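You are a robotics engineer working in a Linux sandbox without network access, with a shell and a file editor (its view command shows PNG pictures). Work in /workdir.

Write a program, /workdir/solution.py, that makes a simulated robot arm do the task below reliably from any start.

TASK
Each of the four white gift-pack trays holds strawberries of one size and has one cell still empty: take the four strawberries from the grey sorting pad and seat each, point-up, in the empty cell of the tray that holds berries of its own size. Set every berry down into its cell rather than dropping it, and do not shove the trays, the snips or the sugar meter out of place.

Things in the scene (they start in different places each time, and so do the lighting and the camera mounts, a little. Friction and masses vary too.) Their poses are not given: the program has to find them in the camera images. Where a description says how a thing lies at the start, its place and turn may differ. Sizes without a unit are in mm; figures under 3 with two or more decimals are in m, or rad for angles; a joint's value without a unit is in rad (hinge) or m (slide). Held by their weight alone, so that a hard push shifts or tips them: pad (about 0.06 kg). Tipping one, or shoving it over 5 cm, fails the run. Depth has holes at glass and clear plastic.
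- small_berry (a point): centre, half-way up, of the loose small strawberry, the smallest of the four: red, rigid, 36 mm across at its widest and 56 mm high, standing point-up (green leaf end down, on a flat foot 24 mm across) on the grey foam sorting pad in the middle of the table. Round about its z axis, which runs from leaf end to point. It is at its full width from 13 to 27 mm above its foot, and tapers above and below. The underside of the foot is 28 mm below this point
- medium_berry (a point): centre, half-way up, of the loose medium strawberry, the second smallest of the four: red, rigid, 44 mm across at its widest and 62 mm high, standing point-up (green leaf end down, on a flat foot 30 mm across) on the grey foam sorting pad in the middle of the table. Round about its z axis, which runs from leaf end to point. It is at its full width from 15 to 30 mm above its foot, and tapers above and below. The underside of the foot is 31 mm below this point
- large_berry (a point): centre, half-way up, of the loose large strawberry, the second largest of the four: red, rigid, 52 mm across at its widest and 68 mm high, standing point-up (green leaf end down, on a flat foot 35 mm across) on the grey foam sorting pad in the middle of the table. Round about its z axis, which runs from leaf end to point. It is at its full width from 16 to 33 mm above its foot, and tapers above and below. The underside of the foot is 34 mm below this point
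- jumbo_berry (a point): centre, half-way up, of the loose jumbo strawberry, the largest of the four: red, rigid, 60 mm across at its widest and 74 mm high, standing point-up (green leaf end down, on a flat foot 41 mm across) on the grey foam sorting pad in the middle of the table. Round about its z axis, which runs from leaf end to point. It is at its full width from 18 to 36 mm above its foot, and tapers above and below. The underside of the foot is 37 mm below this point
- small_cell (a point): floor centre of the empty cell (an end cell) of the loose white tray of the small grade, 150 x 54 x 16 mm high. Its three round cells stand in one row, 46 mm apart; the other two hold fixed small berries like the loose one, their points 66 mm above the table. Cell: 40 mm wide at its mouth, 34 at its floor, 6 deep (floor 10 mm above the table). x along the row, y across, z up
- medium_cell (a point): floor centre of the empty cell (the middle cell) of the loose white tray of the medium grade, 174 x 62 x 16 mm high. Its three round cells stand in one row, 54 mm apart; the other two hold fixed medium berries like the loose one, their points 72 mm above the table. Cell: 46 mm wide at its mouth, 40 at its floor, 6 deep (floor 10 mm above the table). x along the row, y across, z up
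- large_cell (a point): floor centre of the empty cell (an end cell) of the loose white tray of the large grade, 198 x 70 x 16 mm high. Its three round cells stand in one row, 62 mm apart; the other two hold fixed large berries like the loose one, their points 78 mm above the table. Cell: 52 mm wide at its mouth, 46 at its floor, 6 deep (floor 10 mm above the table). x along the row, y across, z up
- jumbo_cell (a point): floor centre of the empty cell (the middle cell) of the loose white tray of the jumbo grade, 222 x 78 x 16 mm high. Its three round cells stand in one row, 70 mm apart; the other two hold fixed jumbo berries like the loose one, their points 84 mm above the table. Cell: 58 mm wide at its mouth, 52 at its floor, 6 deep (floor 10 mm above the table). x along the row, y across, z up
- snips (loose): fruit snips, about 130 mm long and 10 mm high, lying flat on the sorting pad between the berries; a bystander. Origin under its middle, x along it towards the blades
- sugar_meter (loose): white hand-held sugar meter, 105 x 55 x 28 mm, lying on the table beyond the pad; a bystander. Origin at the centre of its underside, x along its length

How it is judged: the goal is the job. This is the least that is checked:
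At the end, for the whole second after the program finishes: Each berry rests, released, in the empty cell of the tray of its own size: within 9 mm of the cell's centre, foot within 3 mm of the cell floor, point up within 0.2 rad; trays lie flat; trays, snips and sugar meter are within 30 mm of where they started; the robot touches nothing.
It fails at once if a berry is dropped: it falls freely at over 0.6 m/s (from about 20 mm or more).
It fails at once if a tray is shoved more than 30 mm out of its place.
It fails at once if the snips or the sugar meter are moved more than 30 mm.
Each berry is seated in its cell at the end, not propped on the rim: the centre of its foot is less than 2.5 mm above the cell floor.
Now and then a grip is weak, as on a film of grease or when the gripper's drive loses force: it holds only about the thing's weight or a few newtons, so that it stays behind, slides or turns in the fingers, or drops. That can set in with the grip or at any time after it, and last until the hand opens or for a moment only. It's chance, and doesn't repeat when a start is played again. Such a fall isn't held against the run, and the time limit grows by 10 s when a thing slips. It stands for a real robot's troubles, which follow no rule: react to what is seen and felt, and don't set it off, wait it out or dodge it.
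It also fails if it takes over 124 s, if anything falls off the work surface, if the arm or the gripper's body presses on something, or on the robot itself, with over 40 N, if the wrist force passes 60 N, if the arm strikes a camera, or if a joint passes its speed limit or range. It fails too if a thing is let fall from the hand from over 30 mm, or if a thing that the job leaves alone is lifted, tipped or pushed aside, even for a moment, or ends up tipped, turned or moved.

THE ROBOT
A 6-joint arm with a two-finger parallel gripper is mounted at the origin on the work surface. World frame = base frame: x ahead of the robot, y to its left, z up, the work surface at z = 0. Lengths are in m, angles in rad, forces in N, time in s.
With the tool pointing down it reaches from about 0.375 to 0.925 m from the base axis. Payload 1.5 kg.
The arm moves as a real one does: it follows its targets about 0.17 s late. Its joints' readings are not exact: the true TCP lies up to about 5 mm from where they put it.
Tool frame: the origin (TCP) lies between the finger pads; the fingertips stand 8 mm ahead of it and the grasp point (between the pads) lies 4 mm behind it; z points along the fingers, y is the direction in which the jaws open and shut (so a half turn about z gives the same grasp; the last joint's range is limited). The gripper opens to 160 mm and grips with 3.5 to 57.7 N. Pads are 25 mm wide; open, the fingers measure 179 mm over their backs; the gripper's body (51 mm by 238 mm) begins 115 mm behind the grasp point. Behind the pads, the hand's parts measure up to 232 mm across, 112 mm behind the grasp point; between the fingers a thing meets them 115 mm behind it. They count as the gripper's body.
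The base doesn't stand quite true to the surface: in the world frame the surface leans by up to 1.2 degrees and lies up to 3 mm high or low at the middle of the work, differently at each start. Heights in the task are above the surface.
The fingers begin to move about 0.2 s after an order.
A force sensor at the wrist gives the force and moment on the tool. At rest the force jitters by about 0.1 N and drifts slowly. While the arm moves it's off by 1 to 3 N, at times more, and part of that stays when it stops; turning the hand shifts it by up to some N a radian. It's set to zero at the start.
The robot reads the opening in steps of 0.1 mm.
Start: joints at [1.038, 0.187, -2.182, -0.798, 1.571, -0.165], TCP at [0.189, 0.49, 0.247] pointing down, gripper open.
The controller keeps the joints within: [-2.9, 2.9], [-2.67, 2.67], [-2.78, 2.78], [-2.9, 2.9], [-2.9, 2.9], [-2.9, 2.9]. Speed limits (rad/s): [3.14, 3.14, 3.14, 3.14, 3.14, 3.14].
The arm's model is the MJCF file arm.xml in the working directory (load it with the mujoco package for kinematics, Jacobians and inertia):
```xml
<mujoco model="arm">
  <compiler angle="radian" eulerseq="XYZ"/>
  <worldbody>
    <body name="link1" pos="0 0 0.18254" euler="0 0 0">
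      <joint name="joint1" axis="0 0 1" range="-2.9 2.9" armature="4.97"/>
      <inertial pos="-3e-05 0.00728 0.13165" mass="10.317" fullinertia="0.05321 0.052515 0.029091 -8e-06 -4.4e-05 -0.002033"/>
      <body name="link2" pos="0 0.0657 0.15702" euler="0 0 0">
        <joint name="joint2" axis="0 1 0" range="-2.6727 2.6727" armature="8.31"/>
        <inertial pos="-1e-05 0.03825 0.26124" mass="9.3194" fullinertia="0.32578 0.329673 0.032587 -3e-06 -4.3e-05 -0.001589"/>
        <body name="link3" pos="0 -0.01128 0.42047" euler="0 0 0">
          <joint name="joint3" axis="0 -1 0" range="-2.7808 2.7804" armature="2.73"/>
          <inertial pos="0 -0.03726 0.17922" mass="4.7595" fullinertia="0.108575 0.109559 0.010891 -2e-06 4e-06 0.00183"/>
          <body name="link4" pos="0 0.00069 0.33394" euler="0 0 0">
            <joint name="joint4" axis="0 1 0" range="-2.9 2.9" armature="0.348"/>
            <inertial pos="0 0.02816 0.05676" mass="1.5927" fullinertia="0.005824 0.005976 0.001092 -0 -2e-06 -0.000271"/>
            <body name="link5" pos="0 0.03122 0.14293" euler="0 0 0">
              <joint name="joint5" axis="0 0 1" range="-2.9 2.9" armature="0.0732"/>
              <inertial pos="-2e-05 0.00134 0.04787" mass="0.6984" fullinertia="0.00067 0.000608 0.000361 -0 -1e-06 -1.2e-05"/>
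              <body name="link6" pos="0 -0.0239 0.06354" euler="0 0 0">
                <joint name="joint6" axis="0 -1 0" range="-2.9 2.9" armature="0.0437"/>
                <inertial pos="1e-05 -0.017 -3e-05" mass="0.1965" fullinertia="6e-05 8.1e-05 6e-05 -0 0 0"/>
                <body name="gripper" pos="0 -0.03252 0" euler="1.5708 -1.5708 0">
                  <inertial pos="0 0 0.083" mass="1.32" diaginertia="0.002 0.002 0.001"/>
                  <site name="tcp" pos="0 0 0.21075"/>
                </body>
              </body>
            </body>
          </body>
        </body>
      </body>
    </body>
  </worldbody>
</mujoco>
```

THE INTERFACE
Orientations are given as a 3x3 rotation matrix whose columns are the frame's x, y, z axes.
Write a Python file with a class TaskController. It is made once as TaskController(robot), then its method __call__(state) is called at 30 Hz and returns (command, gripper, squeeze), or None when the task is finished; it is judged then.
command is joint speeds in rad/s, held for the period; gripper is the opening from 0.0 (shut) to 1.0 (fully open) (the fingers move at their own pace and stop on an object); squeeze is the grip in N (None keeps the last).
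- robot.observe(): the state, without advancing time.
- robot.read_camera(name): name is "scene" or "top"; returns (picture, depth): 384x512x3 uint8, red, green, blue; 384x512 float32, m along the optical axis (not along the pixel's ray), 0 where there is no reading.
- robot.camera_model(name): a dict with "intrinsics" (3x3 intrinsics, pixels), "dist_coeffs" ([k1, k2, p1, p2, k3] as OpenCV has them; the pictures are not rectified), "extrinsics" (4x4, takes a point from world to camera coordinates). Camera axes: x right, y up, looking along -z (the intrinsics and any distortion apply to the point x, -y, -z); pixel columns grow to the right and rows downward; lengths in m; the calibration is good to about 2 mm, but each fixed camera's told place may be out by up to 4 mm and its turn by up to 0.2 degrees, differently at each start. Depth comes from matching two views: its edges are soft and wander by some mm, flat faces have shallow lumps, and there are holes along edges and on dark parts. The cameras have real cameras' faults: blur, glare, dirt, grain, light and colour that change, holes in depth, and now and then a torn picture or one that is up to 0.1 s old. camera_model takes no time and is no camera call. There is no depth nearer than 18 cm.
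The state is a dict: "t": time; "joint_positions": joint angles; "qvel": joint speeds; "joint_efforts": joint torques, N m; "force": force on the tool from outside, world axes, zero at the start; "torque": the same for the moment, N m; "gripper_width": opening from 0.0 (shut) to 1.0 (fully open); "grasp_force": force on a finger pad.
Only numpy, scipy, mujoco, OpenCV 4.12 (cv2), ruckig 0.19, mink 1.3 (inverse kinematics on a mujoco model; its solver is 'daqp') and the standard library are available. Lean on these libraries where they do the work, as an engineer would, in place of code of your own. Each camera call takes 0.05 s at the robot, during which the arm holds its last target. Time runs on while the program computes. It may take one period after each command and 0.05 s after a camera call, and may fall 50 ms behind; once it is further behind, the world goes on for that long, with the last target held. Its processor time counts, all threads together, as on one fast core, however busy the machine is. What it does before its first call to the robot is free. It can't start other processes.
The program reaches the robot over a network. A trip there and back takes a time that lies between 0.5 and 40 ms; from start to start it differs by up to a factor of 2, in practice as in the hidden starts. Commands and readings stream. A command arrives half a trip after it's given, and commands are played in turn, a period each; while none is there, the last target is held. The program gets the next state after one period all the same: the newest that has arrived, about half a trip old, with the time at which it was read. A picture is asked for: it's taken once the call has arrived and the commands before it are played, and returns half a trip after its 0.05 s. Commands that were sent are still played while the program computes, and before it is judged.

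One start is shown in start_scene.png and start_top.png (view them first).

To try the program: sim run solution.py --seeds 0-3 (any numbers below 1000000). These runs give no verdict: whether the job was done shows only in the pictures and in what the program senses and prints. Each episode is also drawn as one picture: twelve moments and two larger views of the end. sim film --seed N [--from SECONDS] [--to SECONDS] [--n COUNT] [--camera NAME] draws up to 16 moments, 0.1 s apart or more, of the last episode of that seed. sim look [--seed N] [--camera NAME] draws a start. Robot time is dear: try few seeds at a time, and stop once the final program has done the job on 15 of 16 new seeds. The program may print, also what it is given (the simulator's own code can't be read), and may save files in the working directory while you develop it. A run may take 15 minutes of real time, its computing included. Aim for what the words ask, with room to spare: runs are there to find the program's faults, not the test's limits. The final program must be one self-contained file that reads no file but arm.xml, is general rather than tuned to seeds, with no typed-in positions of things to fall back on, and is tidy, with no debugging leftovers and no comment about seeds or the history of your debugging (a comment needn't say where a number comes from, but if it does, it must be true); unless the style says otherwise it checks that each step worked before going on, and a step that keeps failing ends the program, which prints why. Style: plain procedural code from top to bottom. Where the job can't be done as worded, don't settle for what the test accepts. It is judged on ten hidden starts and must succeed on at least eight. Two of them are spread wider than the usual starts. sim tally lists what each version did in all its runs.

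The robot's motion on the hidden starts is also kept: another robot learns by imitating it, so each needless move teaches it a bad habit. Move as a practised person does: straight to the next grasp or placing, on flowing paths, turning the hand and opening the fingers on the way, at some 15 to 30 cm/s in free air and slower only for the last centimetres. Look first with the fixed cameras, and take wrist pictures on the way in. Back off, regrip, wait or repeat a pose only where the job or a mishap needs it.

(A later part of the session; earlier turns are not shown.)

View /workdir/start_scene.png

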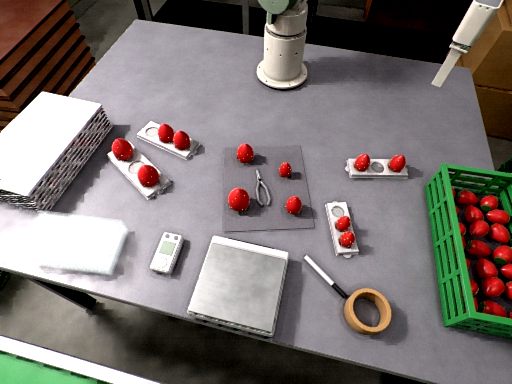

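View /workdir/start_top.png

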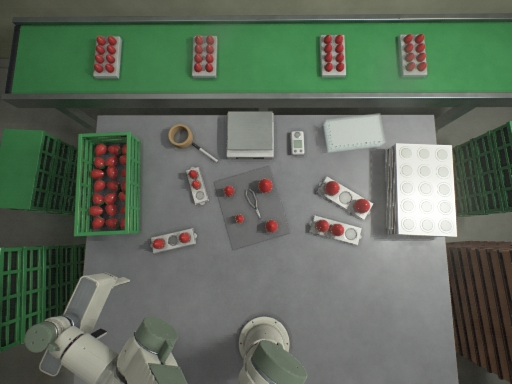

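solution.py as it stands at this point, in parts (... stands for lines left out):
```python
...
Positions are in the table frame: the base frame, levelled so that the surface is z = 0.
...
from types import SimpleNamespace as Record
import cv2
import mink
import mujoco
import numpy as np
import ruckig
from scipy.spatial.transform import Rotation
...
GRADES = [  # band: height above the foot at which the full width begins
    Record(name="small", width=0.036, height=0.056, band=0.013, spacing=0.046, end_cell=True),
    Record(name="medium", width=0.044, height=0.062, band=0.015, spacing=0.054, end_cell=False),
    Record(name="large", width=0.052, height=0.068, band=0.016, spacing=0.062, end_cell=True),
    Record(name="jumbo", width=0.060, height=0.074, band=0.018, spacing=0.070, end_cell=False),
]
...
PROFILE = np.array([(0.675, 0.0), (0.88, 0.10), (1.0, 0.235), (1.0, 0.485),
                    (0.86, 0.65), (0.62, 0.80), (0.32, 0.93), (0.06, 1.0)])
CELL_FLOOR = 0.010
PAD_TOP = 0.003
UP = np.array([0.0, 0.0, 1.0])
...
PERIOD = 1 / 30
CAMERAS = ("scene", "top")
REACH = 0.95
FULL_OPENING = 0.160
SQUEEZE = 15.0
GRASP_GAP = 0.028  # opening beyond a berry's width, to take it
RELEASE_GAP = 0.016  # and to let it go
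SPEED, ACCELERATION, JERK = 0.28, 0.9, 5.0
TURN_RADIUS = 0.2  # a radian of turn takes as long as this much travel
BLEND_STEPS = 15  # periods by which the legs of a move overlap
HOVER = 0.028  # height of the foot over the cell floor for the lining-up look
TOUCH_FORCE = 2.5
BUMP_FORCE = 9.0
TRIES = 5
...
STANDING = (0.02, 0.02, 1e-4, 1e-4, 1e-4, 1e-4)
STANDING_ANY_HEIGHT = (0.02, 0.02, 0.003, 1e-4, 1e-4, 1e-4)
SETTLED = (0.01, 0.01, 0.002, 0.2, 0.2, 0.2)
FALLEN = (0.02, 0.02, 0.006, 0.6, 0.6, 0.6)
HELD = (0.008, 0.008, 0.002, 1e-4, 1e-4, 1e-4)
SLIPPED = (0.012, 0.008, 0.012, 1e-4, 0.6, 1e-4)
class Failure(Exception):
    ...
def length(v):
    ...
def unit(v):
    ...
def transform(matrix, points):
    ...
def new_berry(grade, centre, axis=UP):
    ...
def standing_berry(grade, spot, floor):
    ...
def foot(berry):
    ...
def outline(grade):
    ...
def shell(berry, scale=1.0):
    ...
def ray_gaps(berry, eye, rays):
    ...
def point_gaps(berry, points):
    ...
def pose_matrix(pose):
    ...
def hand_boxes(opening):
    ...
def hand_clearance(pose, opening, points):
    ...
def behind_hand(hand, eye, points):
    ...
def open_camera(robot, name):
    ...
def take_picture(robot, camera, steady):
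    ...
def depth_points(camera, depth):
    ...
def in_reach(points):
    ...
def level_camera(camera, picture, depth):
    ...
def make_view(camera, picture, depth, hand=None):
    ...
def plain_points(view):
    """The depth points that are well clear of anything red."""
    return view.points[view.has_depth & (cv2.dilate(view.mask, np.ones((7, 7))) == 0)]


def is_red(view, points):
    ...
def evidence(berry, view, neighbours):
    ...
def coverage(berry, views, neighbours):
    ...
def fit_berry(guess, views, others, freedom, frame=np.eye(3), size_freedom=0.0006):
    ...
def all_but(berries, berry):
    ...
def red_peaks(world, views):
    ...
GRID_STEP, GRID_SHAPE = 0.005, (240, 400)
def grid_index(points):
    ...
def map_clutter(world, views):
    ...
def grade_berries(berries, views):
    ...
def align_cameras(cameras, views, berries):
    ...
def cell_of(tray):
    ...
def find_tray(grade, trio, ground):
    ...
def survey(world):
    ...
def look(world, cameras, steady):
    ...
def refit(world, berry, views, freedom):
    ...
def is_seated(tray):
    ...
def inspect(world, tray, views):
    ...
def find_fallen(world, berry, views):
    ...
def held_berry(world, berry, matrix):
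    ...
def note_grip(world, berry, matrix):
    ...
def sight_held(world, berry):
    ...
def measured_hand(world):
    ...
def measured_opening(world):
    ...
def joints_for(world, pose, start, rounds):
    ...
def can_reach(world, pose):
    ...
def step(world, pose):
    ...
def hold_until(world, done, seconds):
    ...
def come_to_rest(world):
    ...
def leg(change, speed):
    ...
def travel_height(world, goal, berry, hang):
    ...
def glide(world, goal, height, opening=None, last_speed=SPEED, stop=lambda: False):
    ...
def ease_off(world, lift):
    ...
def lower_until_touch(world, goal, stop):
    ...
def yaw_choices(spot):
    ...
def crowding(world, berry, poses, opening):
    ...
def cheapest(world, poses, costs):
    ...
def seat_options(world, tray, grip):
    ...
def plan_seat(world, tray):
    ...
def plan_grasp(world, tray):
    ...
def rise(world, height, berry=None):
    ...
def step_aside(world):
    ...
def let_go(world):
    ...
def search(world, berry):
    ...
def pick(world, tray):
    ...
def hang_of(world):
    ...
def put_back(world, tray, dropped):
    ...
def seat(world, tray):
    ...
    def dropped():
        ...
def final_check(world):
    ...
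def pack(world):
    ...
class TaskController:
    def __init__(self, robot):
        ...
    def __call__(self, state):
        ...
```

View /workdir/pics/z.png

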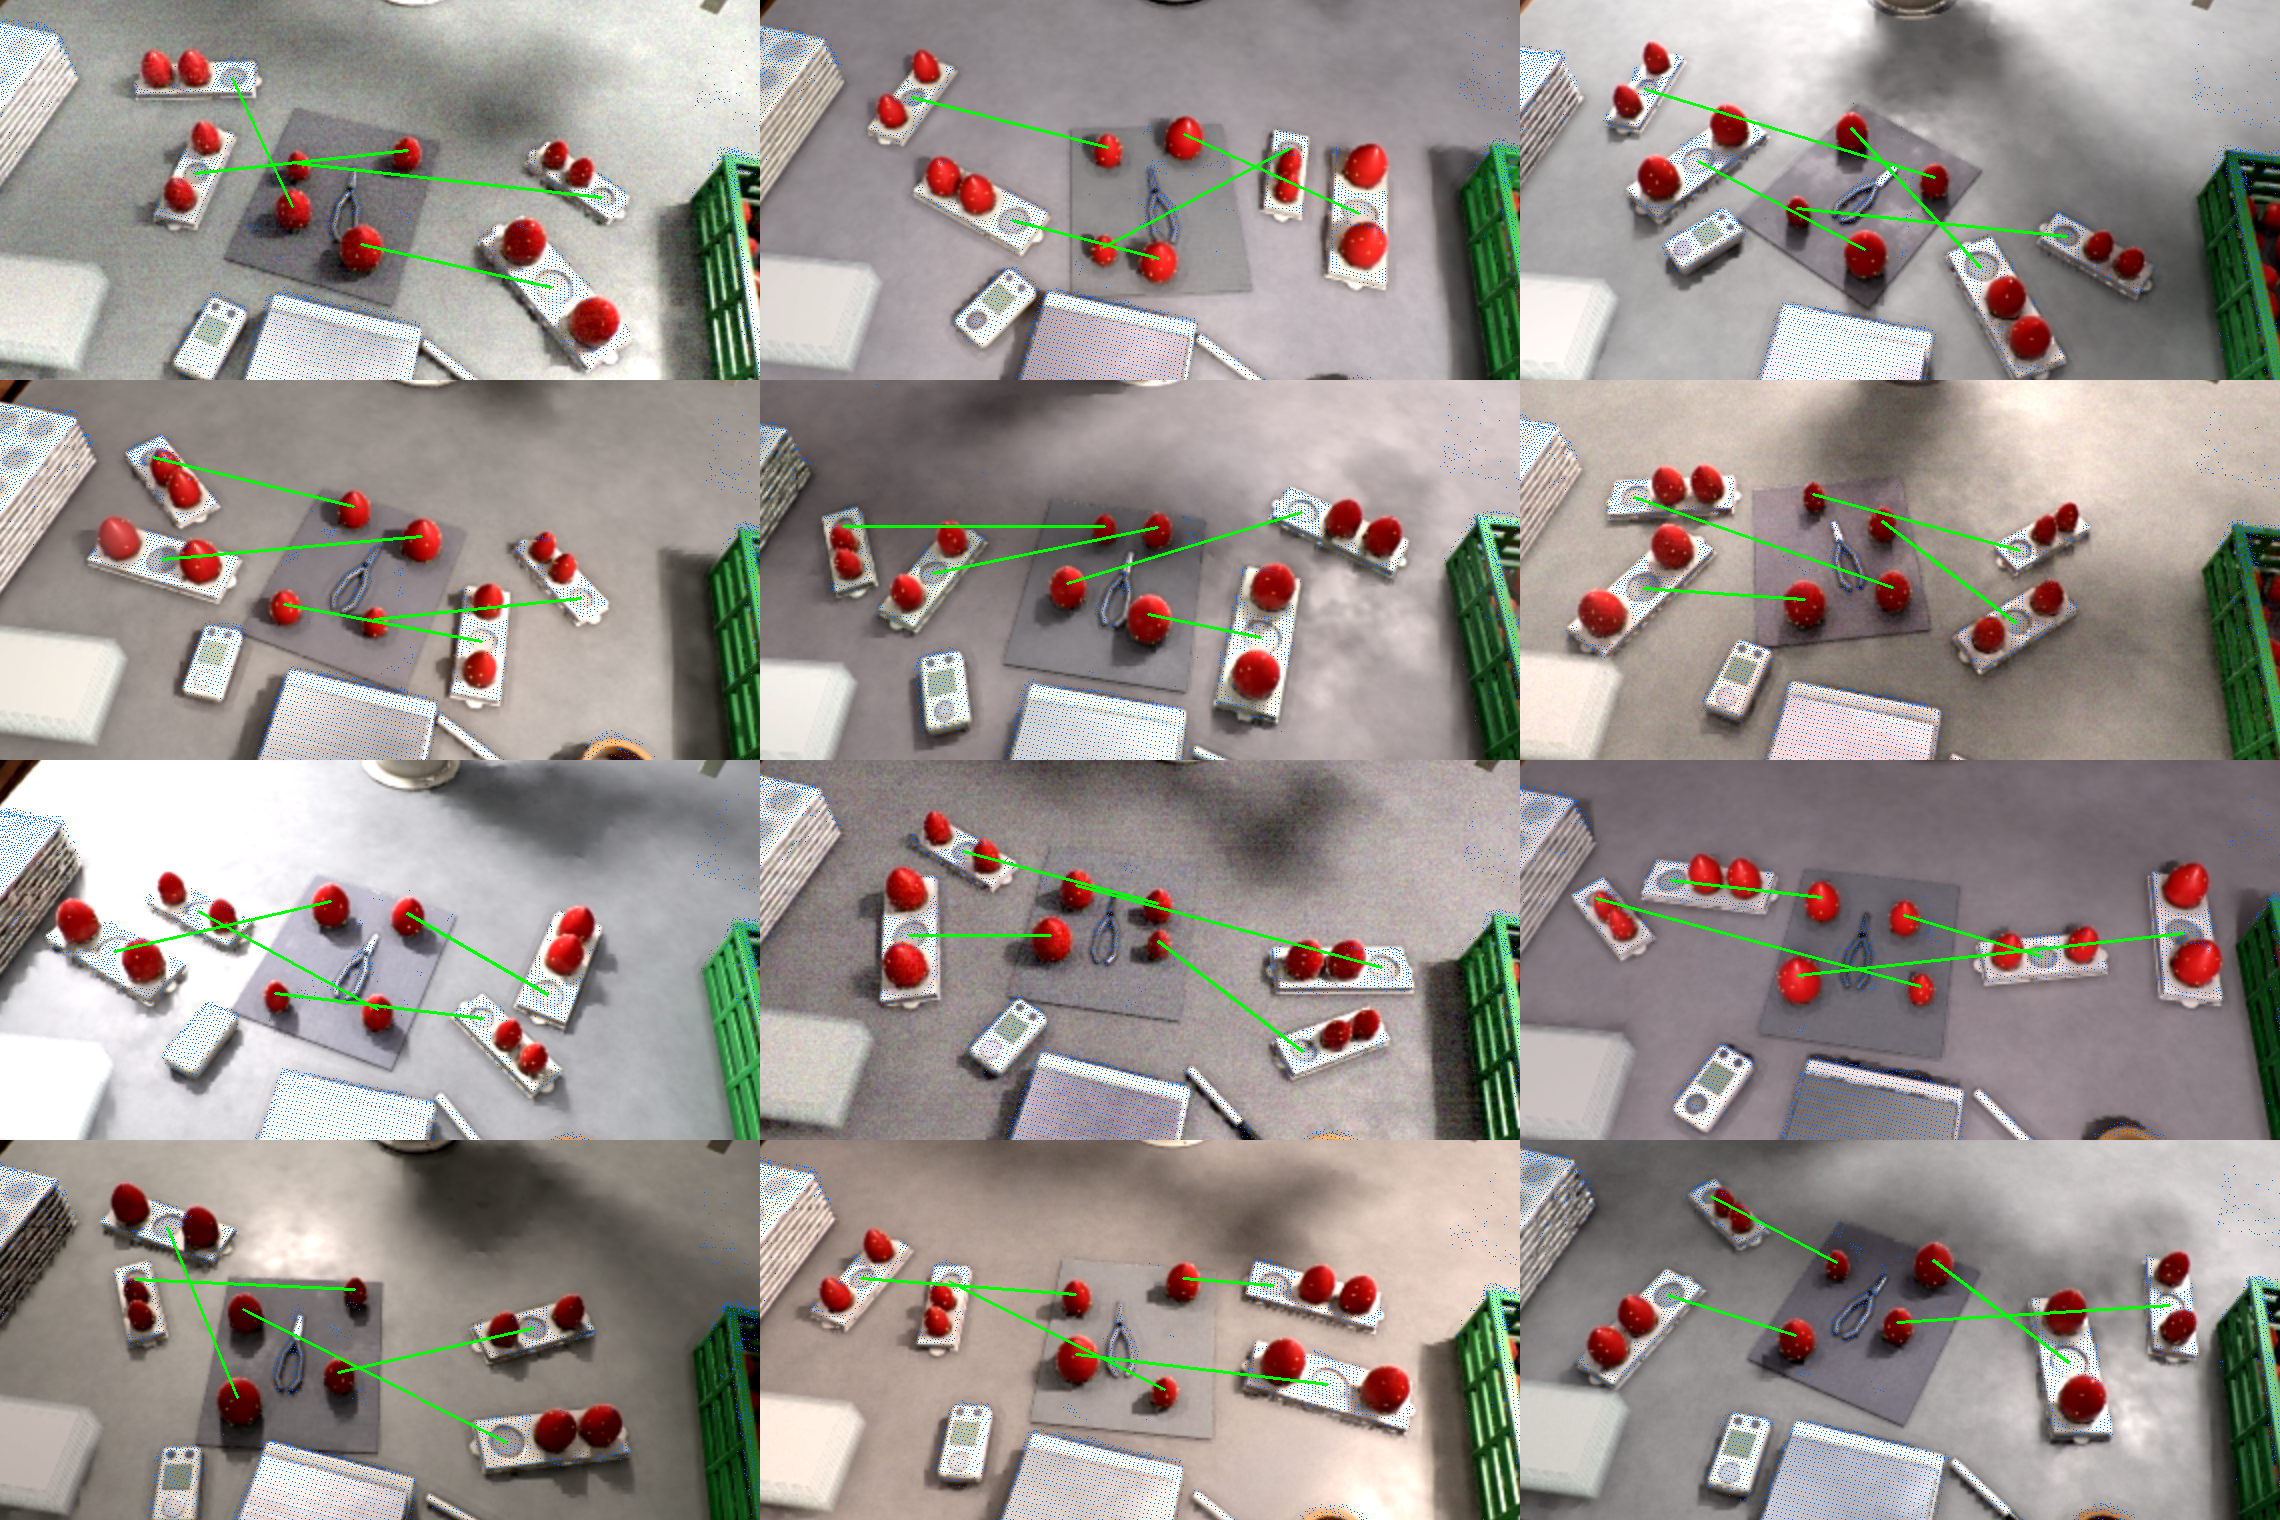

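```bash
cd /workdir; python - <<'E'
s=open('solution.py').read()
s=s.replace('''    """The depth points that are well clear of anything red."""
    return view.points[view.has_depth & (cv2.dilate(view.mask, np.ones((7, 7))) == 0)]''','''    """The depth points that are clear of the soft edges of berries and of the arm."""
    shunned = view.mask | (view.has_depth & (view.points[..., 2] > 0.17))
    return view.points[view.has_depth & (cv2.dilate(shunned, np.ones((7, 7))) == 0)]''')
open('solution.py','w').write(s)
E
mkdir -p runs; cat > dbg_tail.py <<'E'

# ---- instrumentation (development only)
import pickle, time, os
np.set_printoptions(precision=1,suppress=True,linewidth=200)
LOG=[];PICS=[];W=[None]
def T(): return '%.1f'%W[0].state['t']
_tp=take_picture
def take_picture(robot,camera,steady):
    r=_tp(robot,camera,steady);PICS.append((W[0].state['t'],camera.name,r,robot.observe()));return r
_fit=fit_berry;FITS=[]
def fit_berry(g,*a,**k):
    f=_fit(g,*a,**k);FITS.append((g,f));return f
_sh=sight_held
def sight_held(w,b):
    FITS.clear();_sh(w,b);g,f=FITS[0] if len(FITS)==1 else FITS[1]
    print(T(),' sight',b.grade.name,'n',len(FITS),'d',(f.centre-g.centre)*1000,'mis %.2f vis %.2f'%(f.misfit,f.in_sight),'grip',w.grip.centre*1000,'tilt %.2f'%np.arctan2(w.grip.axis[0],-w.grip.axis[2]),'w %.1f'%(measured_opening(w)*1000))
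_in=inspect
def inspect(w,t,v):
    c=cell_of(t);_in(w,t,v);f=FITS[-1][1]
    print(T(),' inspect',t.grade.name,t.status,'foot',(foot(f)-cell_of(t))*1000,'tilt %.2f mis %.2f vis %.2f'%(np.arccos(min(1,f.axis[2])),f.misfit,f.in_sight),'tray',(cell_of(t)-c)[:2]*1000)
_lt=lower_until_touch
def lower_until_touch(w,g,s):
    r=yield from _lt(w,g,s)
    if not r or 1: print(T(),' touch',r,r and round(1000*(transform(w.touch,foot(w.grip))[2]-CELL_FLOOR),1))
    return r
_pg=plan_grasp
def plan_grasp(w,t):
    p=_pg(w,t);print(T(),'grasp',t.grade.name,p[:3]*1000,np.degrees(p[3:]),'clear %.0f'%(1000*crowding(w,t.berry,p[None],t.grade.width+GRASP_GAP)[1][0]));return p
_ps=plan_seat
def plan_seat(w,t):
    p=_ps(w,t)
    if p is None: print('no seat')
    else: print(T(),' seat',p[:3]*1000,np.degrees(p[3:]),'clear %.0f'%(1000*crowding(w,t.berry,p[None],t.grade.width+RELEASE_GAP)[1][0]),'w %.1f'%(measured_opening(w)*1000))
    return p
_ff=find_fallen
def find_fallen(w,b,v):
    FITS.clear();f=_ff(w,b,v);l=FITS[-1][1] if FITS else None
    print(T(),' fallen',f is not None,l and (l.centre*1000,(l.axis*100),round(l.misfit,2),round(l.in_sight,2)));return f
_TC=TaskController
class TaskController(_TC):
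    def __call__(s,st):
        w=W[0]=s.world
        try: r=_TC.__call__(s,st)
        except Exception:
            import traceback;print(traceback.format_exc());r=None
        if r is not None:
            r=INJECT(w,st,r)
            LOG.append((st,w.pose.copy(),r[1]))
        else:
            weak=[round(b[0]['t'],1) for a,b in zip(LOG,LOG[1:]) if b[2]==0 and a[0]['grasp_force']>10>=b[0]['grasp_force']]
            fn='/workdir/runs/%d_%d.pkl'%(time.time(),os.getpid());print('force drops',weak,fn)
            pickle.dump((LOG,PICS,{k:v for k,v in vars(w).items() if k not in('robot','arm','task')}),open(fn,'wb'))
        return r
def INJECT(w,st,r): return r
E
cat solution.py dbg_tail.py > dbg.py; sim run dbg.py --seeds 2-3
```

```text
seed 2: ran (30.54 s, 0.57 s of it while the program computed)
  peaks (forces smoothed over 0.04 s; joint_speed as a share of its limit): {'wrist_N': 10.13, 'joint_speed': 0.53}
  printed:
    0.0 grasp jumbo [490.3  91.9  30. ] [70.8  0. ] clear 16
    3.9  seat [ 607.3 -289.5   39.5] [69.  -0.2] clear 14 w 59.1
    6.8  sight jumbo n 1 d [-1.4  4.1 -1.6] mis 0.28 vis 0.86 grip [ 2.7 -2.7 -5.9] tilt 0.00 w 58.9
    7.9  touch True -0.9
    8.2 grasp medium [653.  -73.7  27. ] [10.7  0. ] clear 22
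    10.3  inspect jumbo seated foot [ 3.5 -1.4 -0.8] tilt 0.09 mis 0.09 vis 0.78 tray [ 1.1 -0.6]
    10.6  seat [632.8 207.   36.6] [ 1.  -0.4] clear 13 w 43.1
    12.9  sight medium n 1 d [-0.8  0.3 -1. ] mis 0.16 vis 0.90 grip [-2.9 -0.3 -3.3] tilt 0.01 w 43.1
    14.2  touch True -2.5
    14.5 grasp small [644.3  55.5  25. ] [22.1  0. ] clear 22
    16.3  inspect medium seated foot [ 2.  -0.2 -1.2] tilt 0.04 mis 0.13 vis 1.00 tray [ 1.7 -0. ]
    16.6  seat [526.5 338.6  34.6] [24.2 -0.4] clear 10 w 34.8
    19.1  sight small n 1 d [-0.5 -0.2  0.1] mis 0.07 vis 0.30 grip [-2.7 -0.  -3.5] tilt 0.01 w 34.8
    20.3  touch True -1.9
    20.6 grasp large [454.1 -23.3  28. ] [14.3  0. ] clear 18
    23.1  inspect small seated foot [ 0.5 -1.3 -0.5] tilt 0.06 mis 0.19 vis 1.00 tray [1.2 0.4]
    23.5  seat [ 409.  -397.3   37.7] [24.3 -0.5] clear 11 w 50.9
    26.2  sight large n 1 d [-1.   5.1 -1.6] mis 0.16 vis 0.80 grip [-1.7 -5.1 -4.8] tilt 0.01 w 50.9
    27.4  touch True -0.9
    29.2  inspect large seated foot [ 3.6  1.2 -0.3] tilt 0.11 mis 0.17 vis 0.84 tray [ 2.3 -2. ]
    all four berries are seated
    force drops [20.2] /workdir/runs/1799215496_12202.pkl
seed 3: ran (29.95 s, 0.6 s of it while the program computed)
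  peaks (forces smoothed over 0.04 s; joint_speed as a share of its limit): {'wrist_N': 16.83, 'joint_speed': 0.54}
  printed:
    0.0 grasp jumbo [446.2  94.2  30. ] [20.5  0. ] clear 23
    3.9  seat [518.8 371.8  40.3] [18.6 -0.9] clear 15 w 59.4
    6.3  sight jumbo n 1 d [ 0.3 -2.4 -1.1] mis 0.11 vis 0.62 grip [-7.7  2.4 -5.7] tilt 0.02 w 59.4
    7.4  touch True -0.5
    7.7 grasp large [668.3  95.3  28. ] [33.9  0. ] clear 18
    10.1  inspect jumbo seated foot [-0.7  1.  -1.4] tilt 0.02 mis 0.12 vis 0.95 tray [2.  0.7]
    10.4  seat [ 645.4 -122.8   40.1] [31.9 -0.7] clear 14 w 51.2
    12.6  sight large n 1 d [-0.4  0.9 -0.7] mis 0.07 vis 0.97 grip [-5.6 -1.  -3.3] tilt 0.01 w 51.2
    13.9  touch True -2.0
    14.1 grasp small [665.2  17.5  25. ] [-24.3   0. ] clear 21
    16.1  inspect large seated foot [ 1.   0.  -0.5] tilt 0.04 mis 0.09 vis 1.00 tray [ 1.9 -0.1]
    16.5  seat [419.3 259.3  37.1] [-2.2 -0.9] clear 12 w 34.8
    19.0  sight small n 1 d [-0.2 -2.1  0.3] mis 0.10 vis 0.80 grip [-6.6  2.1 -1.3] tilt 0.02 w 34.8
    20.2  touch True -1.3
    20.4 grasp medium [494.9 -16.9  27. ] [-2.  0.] clear 25
    22.7  inspect small seated foot [ 1.9 -0.6  0.3] tilt 0.09 mis 0.17 vis 0.91 tray [2.3 0.5]
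    23.0  seat [ 451.7 -369.5   37.6] [ 3.2 -0.9] clear 12 w 43.1
    25.6  sight medium n 1 d [0.4 0.6 0.3] mis 0.14 vis 0.55 grip [-6.3 -0.6 -3.8] tilt 0.02 w 43.1
    26.7  touch True -0.6
    28.6  inspect medium seated foot [ 2.5 -2.1 -0. ] tilt 0.08 mis 0.12 vis 1.00 tray [0.1 0.4]
    all four berries are seated
    force drops [] /workdir/runs/1799215487_12204.pkl
seed 2 drawn, picture: /workdir/pics/film_15_2.png
seed 3 drawn, picture: /workdir/pics/film_15_3.png
2 run
```

View /workdir/pics/film_15_2.png

```bash
cd /workdir; cat > l.py <<'E'
import pickle,sys,numpy as np
np.set_printoptions(precision=1,suppress=True,linewidth=200)
import solution as S
L,P,w=pickle.load(open(sys.argv[1],'rb'));w=S.Record(**w);w.arm=S.mink.Configuration(S.mujoco.MjModel.from_xml_path('arm.xml'))
for st,p,o in L[::int(sys.argv[4]) if len(sys.argv)>4 else 1]:
    if float(sys.argv[2])<st['t']<float(sys.argv[3]):
        w.state=st;print('%.2f'%st['t'],p[:3]*1000,S.measured_hand(w)[:3,3]*1000,st['force'],'w %.1f/%.0f g %.1f'%(st['gripper_width']*160,o*160,st['grasp_force']))
E
python l.py runs/1799215496_12202.pkl 15.8 21.0
```

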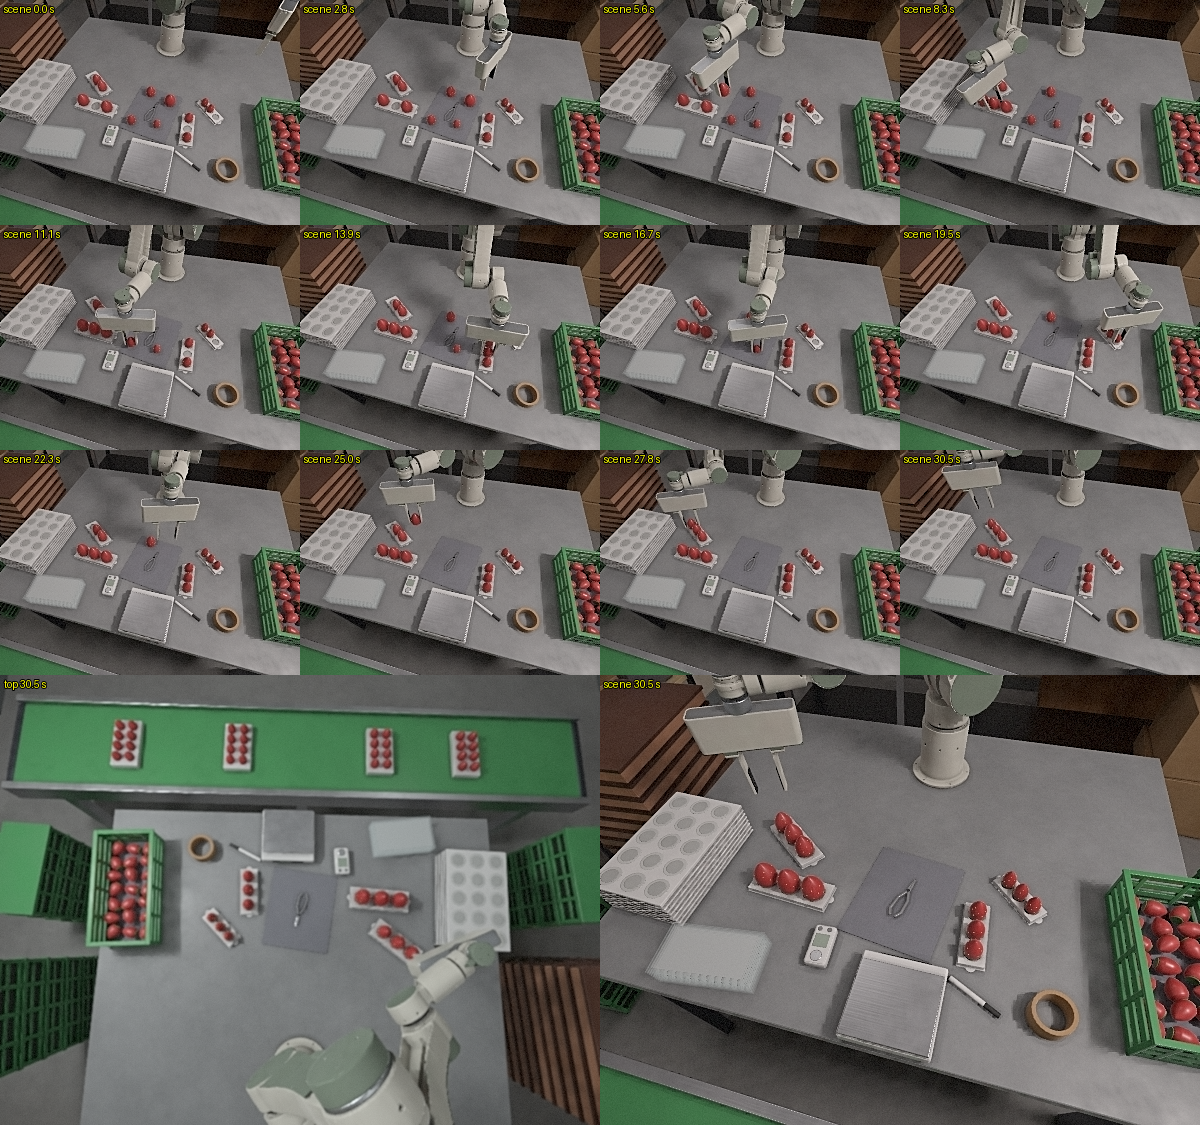

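```text
15.82 [644.3  55.5  58.2] [647.6  67.8 100.4] [-1.  -1.8  2.2] w 64.0/64 g 0.0
15.85 [644.3  55.5  51.6] [647.8  64.3  94.9] [-1.3 -1.6  1.6] w 64.0/64 g 0.0
15.88 [644.3  55.5  45.4] [647.8  61.7  88.8] [-0.8 -1.7  1.3] w 64.0/64 g 0.0
15.92 [644.3  55.5  39.9] [647.8  59.8  82.3] [-0.7 -0.2  0.5] w 64.0/64 g 0.0
15.95 [644.3  55.5  35.2] [647.6  58.5  75.5] [ 0.8 -1.9  0.6] w 64.0/64 g 0.0
15.98 [644.3  55.5  31.5] [647.3  57.7  68.6] [-0.5 -2.2 -0. ] w 64.0/64 g 0.0
16.02 [644.3  55.5  28.8] [646.8  57.1  61.8] [-0.4 -2.2  0.4] w 64.0/64 g 0.0
16.05 [644.3  55.5  26.9] [646.1  56.9  55. ] [-1.1 -1.3 -0.3] w 64.0/64 g 0.0
16.08 [644.3  55.5  25.8] [645.4  56.7  48.7] [-1.5 -0.5 -0.7] w 64.0/64 g 0.0
16.12 [644.3  55.5  25.2] [644.9  56.7  43.2] [-1.9 -0.6 -1.5] w 64.0/64 g 0.0
16.15 [644.3  55.5  25. ] [644.5  56.6  38.6] [-1.8 -1.4 -1.7] w 64.0/64 g 0.0
16.18 [644.3  55.5  25. ] [644.5  56.6  35. ] [-1.6 -0.9 -1.3] w 64.0/64 g 0.0
16.22 [644.3  55.5  25. ] [644.6  56.6  32.3] [-1.3 -1.1 -1. ] w 64.0/0 g 0.0
16.25 [644.3  55.5  25. ] [644.9  56.5  30.5] [-1.2 -1.1 -0.8] w 64.0/0 g 0.0
16.35 [644.3  55.5  25. ] [646.2  56.2  28.6] [-0.7 -1.   0.2] w 64.0/0 g 0.0
16.38 [644.3  55.5  25. ] [646.5  56.   28.5] [-1.2 -1.1  0.3] w 64.0/0 g 0.0
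16.42 [644.3  55.5  25. ] [646.7  56.   28.5] [-1.  -1.   0.3] w 64.0/0 g 0.0
16.45 [644.3  55.5  25. ] [646.9  55.9  28.4] [-1.1 -1.   0. ] w 62.5/0 g 0.0
16.48 [644.3  55.5  25. ] [646.9  55.8  28.3] [-1.1 -1.   0.2] w 58.4/0 g 0.0
16.52 [644.3  55.5  25. ] [646.8  55.7  28.1] [-1.  -1.1  0.2] w 52.9/0 g 0.0
16.55 [644.3  55.5  25. ] [646.7  55.6  27.9] [-0.9 -1.2  0. ] w 46.8/0 g 0.0
16.58 [644.3  55.5  25. ] [646.7  55.6  27.7] [-1.1 -1.   0.1] w 40.3/0 g 0.0
16.62 [644.3  55.5  25. ] [646.6  55.5  27.6] [-1.9 -0.9  1. ] w 34.8/0 g 15.3
16.65 [644.3  55.5  25.2] [646.7  55.5  27.6] [-1.6 -0.9  1.4] w 34.8/0 g 15.0
16.68 [644.3  55.5  25.8] [646.8  55.4  27.6] [-1.9 -0.9  2. ] w 34.8/0 g 15.0
16.72 [644.3  55.5  26.8] [646.8  55.5  27.6] [-2.  -0.9  3.1] w 34.8/0 g 15.0
16.75 [644.3  55.5  28.5] [646.9  55.5  27.6] [-2.  -0.8  3.2] w 34.8/0 g 15.0
16.78 [644.3  55.5  31.1] [646.8  55.5  27.5] [-2.1 -1.   3. ] w 34.8/0 g 15.0
16.82 [644.3  55.5  34.7] [646.8  55.5  27.6] [-2.  -1.   2.9] w 34.8/0 g 15.0
16.85 [644.3  55.5  39.1] [646.7  55.5  27.6] [-0.5 -1.   1.1] w 34.8/0 g 15.0
16.88 [644.3  55.5  44.4] [646.1  55.4  27.7] [-1.  -1.4 -0.6] w 34.8/0 g 15.0
16.92 [644.3  55.5  50.4] [645.3  55.3  28.3] [-1.  -1.6 -0.9] w 34.8/0 g 15.0
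16.95 [644.3  55.5  56.9] [644.7  55.3  29.9] [-1.  -1.2 -1.7] w 34.8/0 g 15.0
16.98 [644.3  55.5  63.8] [644.4  55.3  32.7] [-1.3 -1.1 -2.6] w 34.8/0 g 15.0
17.02 [644.2  55.7  70.8] [644.4  55.3  36.6] [-0.3 -0.9 -1.5] w 34.8/0 g 15.0
17.05 [644.   56.2  77.8] [644.7  55.3  41.5] [-1.  -0.6 -1.2] w 34.8/0 g 15.0
17.08 [643.6  57.2  84.7] [645.1  55.3  47.2] [-1.   0.6 -1. ] w 34.8/0 g 15.0
17.12 [642.9  58.9  91.2] [645.5  55.3  53.4] [-1.   0.2 -1.2] w 34.8/0 g 15.0
17.15 [641.8  61.5  97.2] [645.8  55.4  60. ] [-1.8 -1.  -0.8] w 34.8/0 g 15.0
17.18 [640.4  64.9 102.5] [646.   55.6  66.8] [-2.3 -1.8 -0.7] w 34.8/0 g 15.0
17.22 [638.6  69.2 107. ] [646.1  55.7  73.7] [-1.2 -0.5 -0.8] w 34.8/0 g 15.0
17.25 [636.4  74.5 110.5] [646.1  56.   80.7] [-0.6 -1.1 -0.3] w 34.8/0 g 15.0
17.28 [633.8  80.6 113.1] [645.9  57.   87.5] [-0.4 -2.   0.8] w 34.8/0 g 15.0
17.32 [631.   87.6 114.8] [645.4  58.9  94. ] [-0.1 -1.5  1.1] w 34.8/0 g 15.0
17.35 [627.8  95.2 115.9] [644.6  61.7  99.9] [-0.7 -0.5  0.2] w 34.8/0 g 15.0
17.38 [624.4 103.2 116.4] [643.3  65.3 105.2] [-1.  -0.9  1.1] w 34.8/0 g 15.0
17.42 [620.9 111.6 116.6] [641.7  69.8 109.6] [-0.5 -1.8  1. ] w 34.8/0 g 15.0
17.45 [617.4 120.1 116.7] [639.7  75.1 113.1] [-0.2 -2.  -0.1] w 34.8/0 g 15.0
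17.48 [613.8 128.7 116.7] [637.1  81.3 115.7] [-0.3 -2.6  0.5] w 34.8/0 g 15.0
17.52 [610.3 137.2 116.7] [634.1  88.4 117.3] [-0.5 -1.8  1. ] w 34.8/0 g 15.0
17.55 [606.7 145.8 116.7] [630.4  96.2 117.9] [ 0.1 -1.1  1.2] w 34.8/0 g 15.0
17.58 [603.2 154.3 116.7] [626.3 104.2 118. ] [ 0.2 -1.2  0.5] w 34.8/0 g 15.0
17.62 [599.6 162.9 116.7] [622.3 112.4 117.9] [-0.7 -1.7  1.2] w 34.8/0 g 15.0
17.65 [596.1 171.4 116.7] [618.6 120.7 117.9] [-1.3 -2.   0.4] w 34.8/0 g 15.0
17.68 [592.5 179.9 116.7] [615.  129.1 118. ] [-1.7 -1.8 -0.9] w 34.8/0 g 15.0
17.72 [588.9 188.5 116.7] [611.5 137.6 118.1] [-1.1 -1.7 -0.7] w 34.8/0 g 15.0
17.75 [585.4 197.  116.7] [608.  146.2 118.1] [-1.9 -2.  -2.1] w 34.8/0 g 15.0
17.78 [581.8 205.6 116.7] [604.4 154.8 118.1] [-1.8 -1.  -1.1] w 34.8/0 g 15.0
17.82 [578.3 214.1 116.7] [600.9 163.3 118.2] [-0.1 -1.  -0. ] w 34.8/0 g 15.0
17.85 [574.7 222.7 116.7] [597.4 171.9 118.2] [-1.6 -0.4  0.5] w 34.8/0 g 15.0
17.88 [571.2 231.2 116.7] [593.8 180.5 118.2] [-1.1 -1.3 -0.5] w 34.8/0 g 15.0
17.92 [567.6 239.7 116.7] [590.2 189.1 118.2] [-1.3 -2.   0.1] w 34.8/0 g 15.0
17.95 [564.1 248.3 116.7] [586.7 197.6 118.2] [-1.2 -1.1 -0.2] w 34.8/0 g 15.0
17.98 [560.5 256.8 116.7] [583.1 206.2 118.2] [-1.5 -0.6  0.5] w 34.8/0 g 15.0
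18.02 [556.9 265.4 116.7] [579.6 214.8 118.2] [-2.1 -2.6  0.9] w 34.8/0 g 15.0
18.05 [553.4 273.9 116.7] [576.  223.3 118.2] [-0.5 -1.7  0.8] w 34.8/0 g 15.0
18.08 [549.8 282.4 116.6] [572.5 231.9 118.2] [-1.1 -1.   0.1] w 34.8/0 g 15.0
18.12 [546.4 290.8 116.4] [568.9 240.5 118.2] [-0.1 -0.6 -0.2] w 34.8/0 g 15.0
18.15 [543.  298.9 115.9] [565.4 249.  118.2] [-0.4 -1.2 -1.2] w 34.8/0 g 15.0
18.18 [539.8 306.5 114.9] [561.7 257.5 118.2] [ 0.7 -2.1 -0. ] w 34.8/0 g 15.0
18.22 [536.9 313.4 113.3] [557.8 265.9 118.1] [ 0.  -1.5 -0.3] w 34.8/0 g 15.0
18.25 [534.4 319.6 110.8] [554.  274.4 118.1] [-0.8 -0.6 -0. ] w 34.8/0 g 15.0
18.28 [532.2 324.8 107.5] [550.6 282.8 118.1] [-0.8 -0.4  0.3] w 34.8/0 g 15.0
18.32 [530.4 329.2 103.6] [547.5 291.1 118. ] [ 0.4 -0.4  0.8] w 34.8/0 g 15.0
18.35 [529.  332.6  99.2] [544.6 299.  117.5] [-0.2 -1.   0.7] w 34.8/0 g 15.0
18.38 [527.9 335.1  94.5] [541.8 306.4 116.5] [-0.3 -1.3  0.6] w 34.8/0 g 15.0
18.42 [527.2 336.8  89.6] [539.3 313.2 114.8] [-1.4  0.   0.7] w 34.8/0 g 15.0
18.45 [526.8 337.8  84.7] [536.9 319.1 112.3] [-0.9  1.2  0.8] w 34.8/0 g 15.0
18.48 [526.6 338.4  80. ] [534.9 324.2 109.2] [-0.8  0.8  0.2] w 34.8/0 g 15.0
18.52 [526.5 338.6  75.6] [533.1 328.4 105.2] [-0.6  1.7 -0.7] w 34.8/0 g 15.0
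18.55 [526.5 338.6  71.7] [531.6 331.6 100.7] [-1.4  1.2 -0.6] w 34.8/0 g 15.0
18.58 [526.5 338.6  68.4] [530.3 333.9  95.6] [-1.1  0.7 -0.1] w 34.8/0 g 15.0
18.62 [526.5 338.6  66. ] [529.2 335.4  90.5] [-1.9 -0.7 -0.4] w 34.8/0 g 15.0
18.65 [526.5 338.6  64.3] [528.3 336.4  85.4] [-1.2 -0.2 -0.3] w 34.8/0 g 15.0
18.68 [526.5 338.6  63.3] [527.6 337.1  80.7] [-0.7 -0.4 -0.4] w 34.8/0 g 15.0
18.72 [526.5 338.6  62.8] [527.2 337.4  76.4] [-0.8 -0.3 -0.9] w 34.8/0 g 15.0
18.75 [526.5 338.6  62.6] [526.9 337.5  72.7] [-0.8 -0.4 -1. ] w 34.8/0 g 15.0
18.78 [526.5 338.6  62.6] [526.9 337.5  69.6] [-0.5 -0.3 -1. ] w 34.8/0 g 15.0
18.82 [526.5 338.6  62.6] [526.9 337.6  67.3] [-0.8 -0.6 -1.1] w 34.8/0 g 15.0
18.85 [526.5 338.6  62.6] [527.1 337.7  65.8] [-0.6 -0.8 -1.3] w 34.8/0 g 15.0
18.88 [526.5 338.6  62.6] [527.3 337.9  65. ] [-0.9 -1.  -1.2] w 34.8/0 g 15.0
18.92 [526.5 338.6  62.6] [527.7 338.1  64.6] [-1.1 -0.9 -0.7] w 34.8/0 g 15.0
18.95 [526.5 338.6  62.6] [528.  338.4  64.7] [-0.9 -0.6 -0.5] w 34.8/0 g 15.0
18.98 [526.4 338.6  62.2] [528.3 338.7  64.8] [-1.2 -0.6 -0.5] w 34.8/0 g 15.0
19.08 [526.3 338.6  61.4] [528.7 339.1  65.1] [-1.1 -1.1 -0.1] w 34.8/0 g 15.0
19.12 [526.1 338.5  60.2] [528.7 339.2  65.1] [-1.1 -1.1 -0.1] w 34.8/0 g 15.0
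19.15 [525.8 338.5  58.6] [528.6 339.2  65. ] [-1.2 -1.1 -0.1] w 34.8/0 g 15.0
19.18 [525.6 338.5  56.6] [528.7 339.3  64.9] [-1.2 -0.9 -0.1] w 34.8/0 g 15.0
19.22 [525.3 338.4  54.3] [528.8 339.5  64.6] [-1.1 -1.1  0. ] w 34.8/0 g 15.0
19.25 [525.  338.4  51.9] [528.9 339.6  64.1] [-1.2 -1.2  0.4] w 34.8/0 g 15.0
19.28 [524.8 338.4  49.6] [528.9 339.7  63.2] [-1.1 -1.1  0.4] w 34.8/0 g 15.0
19.32 [524.7 338.3  47.3] [528.9 339.8  61.9] [-0.8 -0.9  0.6] w 34.8/0 g 15.0
19.35 [524.6 338.3  44.9] [528.8 339.9  60.2] [-1.1 -1.1  0.5] w 34.8/0 g 15.0
19.38 [524.6 338.3  43. ] [528.4 339.7  58.1] [-0.6 -0.8 -0.4] w 34.8/0 g 15.0
19.42 [524.6 338.3  41.4] [527.8 339.6  55.6] [-1.1 -1.  -0.6] w 34.8/0 g 15.0
19.45 [524.6 338.3  40.1] [527.2 339.4  53. ] [-1.2 -0.7 -0.5] w 34.8/0 g 15.0
19.48 [524.6 338.3  39.1] [526.7 339.2  50.3] [-1.5 -1.  -0.7] w 34.8/0 g 15.0
19.52 [524.6 338.3  38.3] [526.2 339.   47.8] [-1.1 -1.4 -0.6] w 34.8/0 g 15.0
19.55 [524.6 338.3  37.6] [525.9 338.8  45.6] [-0.9 -0.9 -0.8] w 34.8/0 g 15.0
19.58 [524.6 338.3  37.1] [525.6 338.7  43.7] [-1.3 -1.  -0.8] w 34.8/0 g 15.0
19.62 [524.6 338.3  36.7] [525.5 338.6  42.1] [-1.4 -1.4 -0.8] w 34.8/0 g 15.0
19.65 [524.6 338.3  36.2] [525.3 338.6  40.8] [-0.8 -1.2 -0.7] w 34.8/0 g 15.0
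19.68 [524.6 338.3  35.7] [525.3 338.6  39.8] [-1.1 -1.2 -0.6] w 34.8/0 g 15.0
19.72 [524.6 338.3  35.3] [525.2 338.6  39. ] [-1.  -1.5 -0.3] w 34.8/0 g 15.0
19.75 [524.6 338.3  34.8] [525.3 338.6  38.5] [-1.3 -1.  -0.2] w 34.8/0 g 15.0
19.78 [524.6 338.3  34.3] [525.4 338.7  38.1] [-1.2 -1.1 -0.2] w 34.8/0 g 15.0
19.82 [524.6 338.3  33.9] [525.6 338.8  37.7] [-1.  -1.1 -0.2] w 34.8/0 g 15.0
19.85 [524.6 338.3  33.4] [525.8 338.9  37.4] [-1.2 -1.3 -0.2] w 34.8/0 g 15.0
19.88 [524.6 338.3  32.9] [525.9 338.9  37.1] [-1.4 -0.7  0.1] w 34.8/0 g 15.0
19.92 [524.6 338.3  32.5] [526.1 339.   36.7] [-1.3 -0.9 -0.2] w 34.8/0 g 15.0
19.95 [524.6 338.3  32. ] [526.2 339.   36.3] [-0.7 -0.9 -0.4] w 34.8/0 g 15.0
19.98 [524.6 338.3  31.5] [526.2 339.   35.8] [-1.1 -1.  -0.2] w 34.8/0 g 15.0
20.02 [524.6 338.3  31.1] [526.1 339.   35.3] [-1.3 -1.1 -0.1] w 34.8/0 g 15.0
20.05 [524.6 338.3  30.6] [526.1 339.1  34.8] [-1.1 -1.1  0.1] w 34.8/0 g 15.0
20.08 [524.6 338.3  30.1] [526.1 339.   34.3] [-1.2 -1.  -0.2] w 34.8/0 g 15.0
20.12 [524.6 338.3  29.7] [526.2 339.   33.9] [-0.9 -0.9 -0.1] w 34.8/0 g 15.0
20.15 [524.6 338.3  29.2] [526.1 339.   33.3] [-0.9 -1.  -0.5] w 34.8/0 g 15.0
20.18 [524.6 338.3  28.7] [526.2 339.   32.9] [-1.3 -0.7  0.4] w 34.9/0 g 6.2
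20.22 [524.6 338.3  29.2] [526.4 339.2  32.7] [-2.3 -1.4  4. ] w 34.8/0 g 15.0
20.25 [524.6 338.3  29.7] [526.8 339.3  32.7] [-1.6 -1.4  3.7] w 34.8/0 g 15.0
20.28 [524.6 338.3  29.7] [527.3 339.5  32.6] [-3.1 -2.   7.7] w 34.8/52 g 15.0
20.32 [524.6 338.3  29.7] [527.6 339.7  32.6] [-2.6 -2.   8.3] w 34.8/52 g 15.0
20.35 [524.6 338.3  29.7] [527.8 339.7  32.6] [-2.8 -2.2  8.6] w 34.8/52 g 15.0
20.38 [524.6 338.3  29.7] [527.8 339.7  32.6] [-2.9 -2.1  7.8] w 34.8/52 g 15.0
20.42 [524.6 338.3  29.7] [527.8 339.7  32.6] [-2.6 -2.   7.5] w 34.8/52 g 15.0
20.45 [524.6 338.3  29.7] [527.8 339.8  32.6] [-2.7 -2.   7.8] w 34.8/52 g 15.0
20.48 [524.6 338.3  29.7] [527.8 339.8  32.6] [-2.5 -1.9  7.6] w 34.8/52 g 15.0
20.52 [524.6 338.3  29.7] [527.6 339.7  32.3] [-0.8 -0.9  0.4] w 36.2/52 g 0.0
20.55 [524.6 338.3  29.7] [526.9 339.4  31.6] [-1. -1. -0.] w 40.3/52 g 0.0
20.58 [524.6 338.3  29.9] [526.2 339.   30.9] [-1.9 -1.3 -1.5] w 45.6/52 g 0.0
20.62 [524.6 338.3  30.4] [526.4 339.2  31. ] [-1.2 -0.8 -0.6] w 48.9/52 g 0.0
20.65 [524.6 338.3  31.5] [526.8 339.3  31.3] [-0.7 -0.4  0.5] w 50.4/52 g 0.0
20.68 [524.6 338.3  33.2] [526.9 339.3  31.4] [-0.7 -0.8  0.4] w 51.2/52 g 0.0
20.72 [524.6 338.3  35.7] [526.6 339.2  31.2] [-0.8 -0.7  0.1] w 51.6/52 g 0.0
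20.75 [524.6 338.3  39.2] [526.2 339.1  30.8] [-1.  -0.5 -0.3] w 51.8/52 g 0.0
20.78 [524.6 338.3  43.6] [525.8 338.9  30.8] [-1.1 -0.8 -0.9] w 51.9/52 g 0.0
20.82 [524.6 338.3  48.8] [525.5 338.7  31.4] [-1.4 -0.7 -0.7] w 51.9/52 g 0.0
20.85 [524.6 338.3  54.5] [525.3 338.5  32.7] [-1.1 -1.2 -1.1] w 52.0/52 g 0.0
20.88 [524.6 338.3  60.7] [525.  338.5  34.7] [-1.3 -1.3 -1. ] w 52.0/52 g 0.0
20.92 [524.6 338.1  67.1] [524.9 338.5  37.6] [-1.  -1.  -0.9] w 52.0/52 g 0.0
20.95 [524.5 337.6  73.6] [524.9 338.5  41.5] [-0.8 -1.6 -1.2] w 52.0/52 g 0.0
20.98 [524.3 336.5  80. ] [525.  338.6  46.2] [-0.5 -1.3 -1. ] w 52.0/52 g 0.0
```

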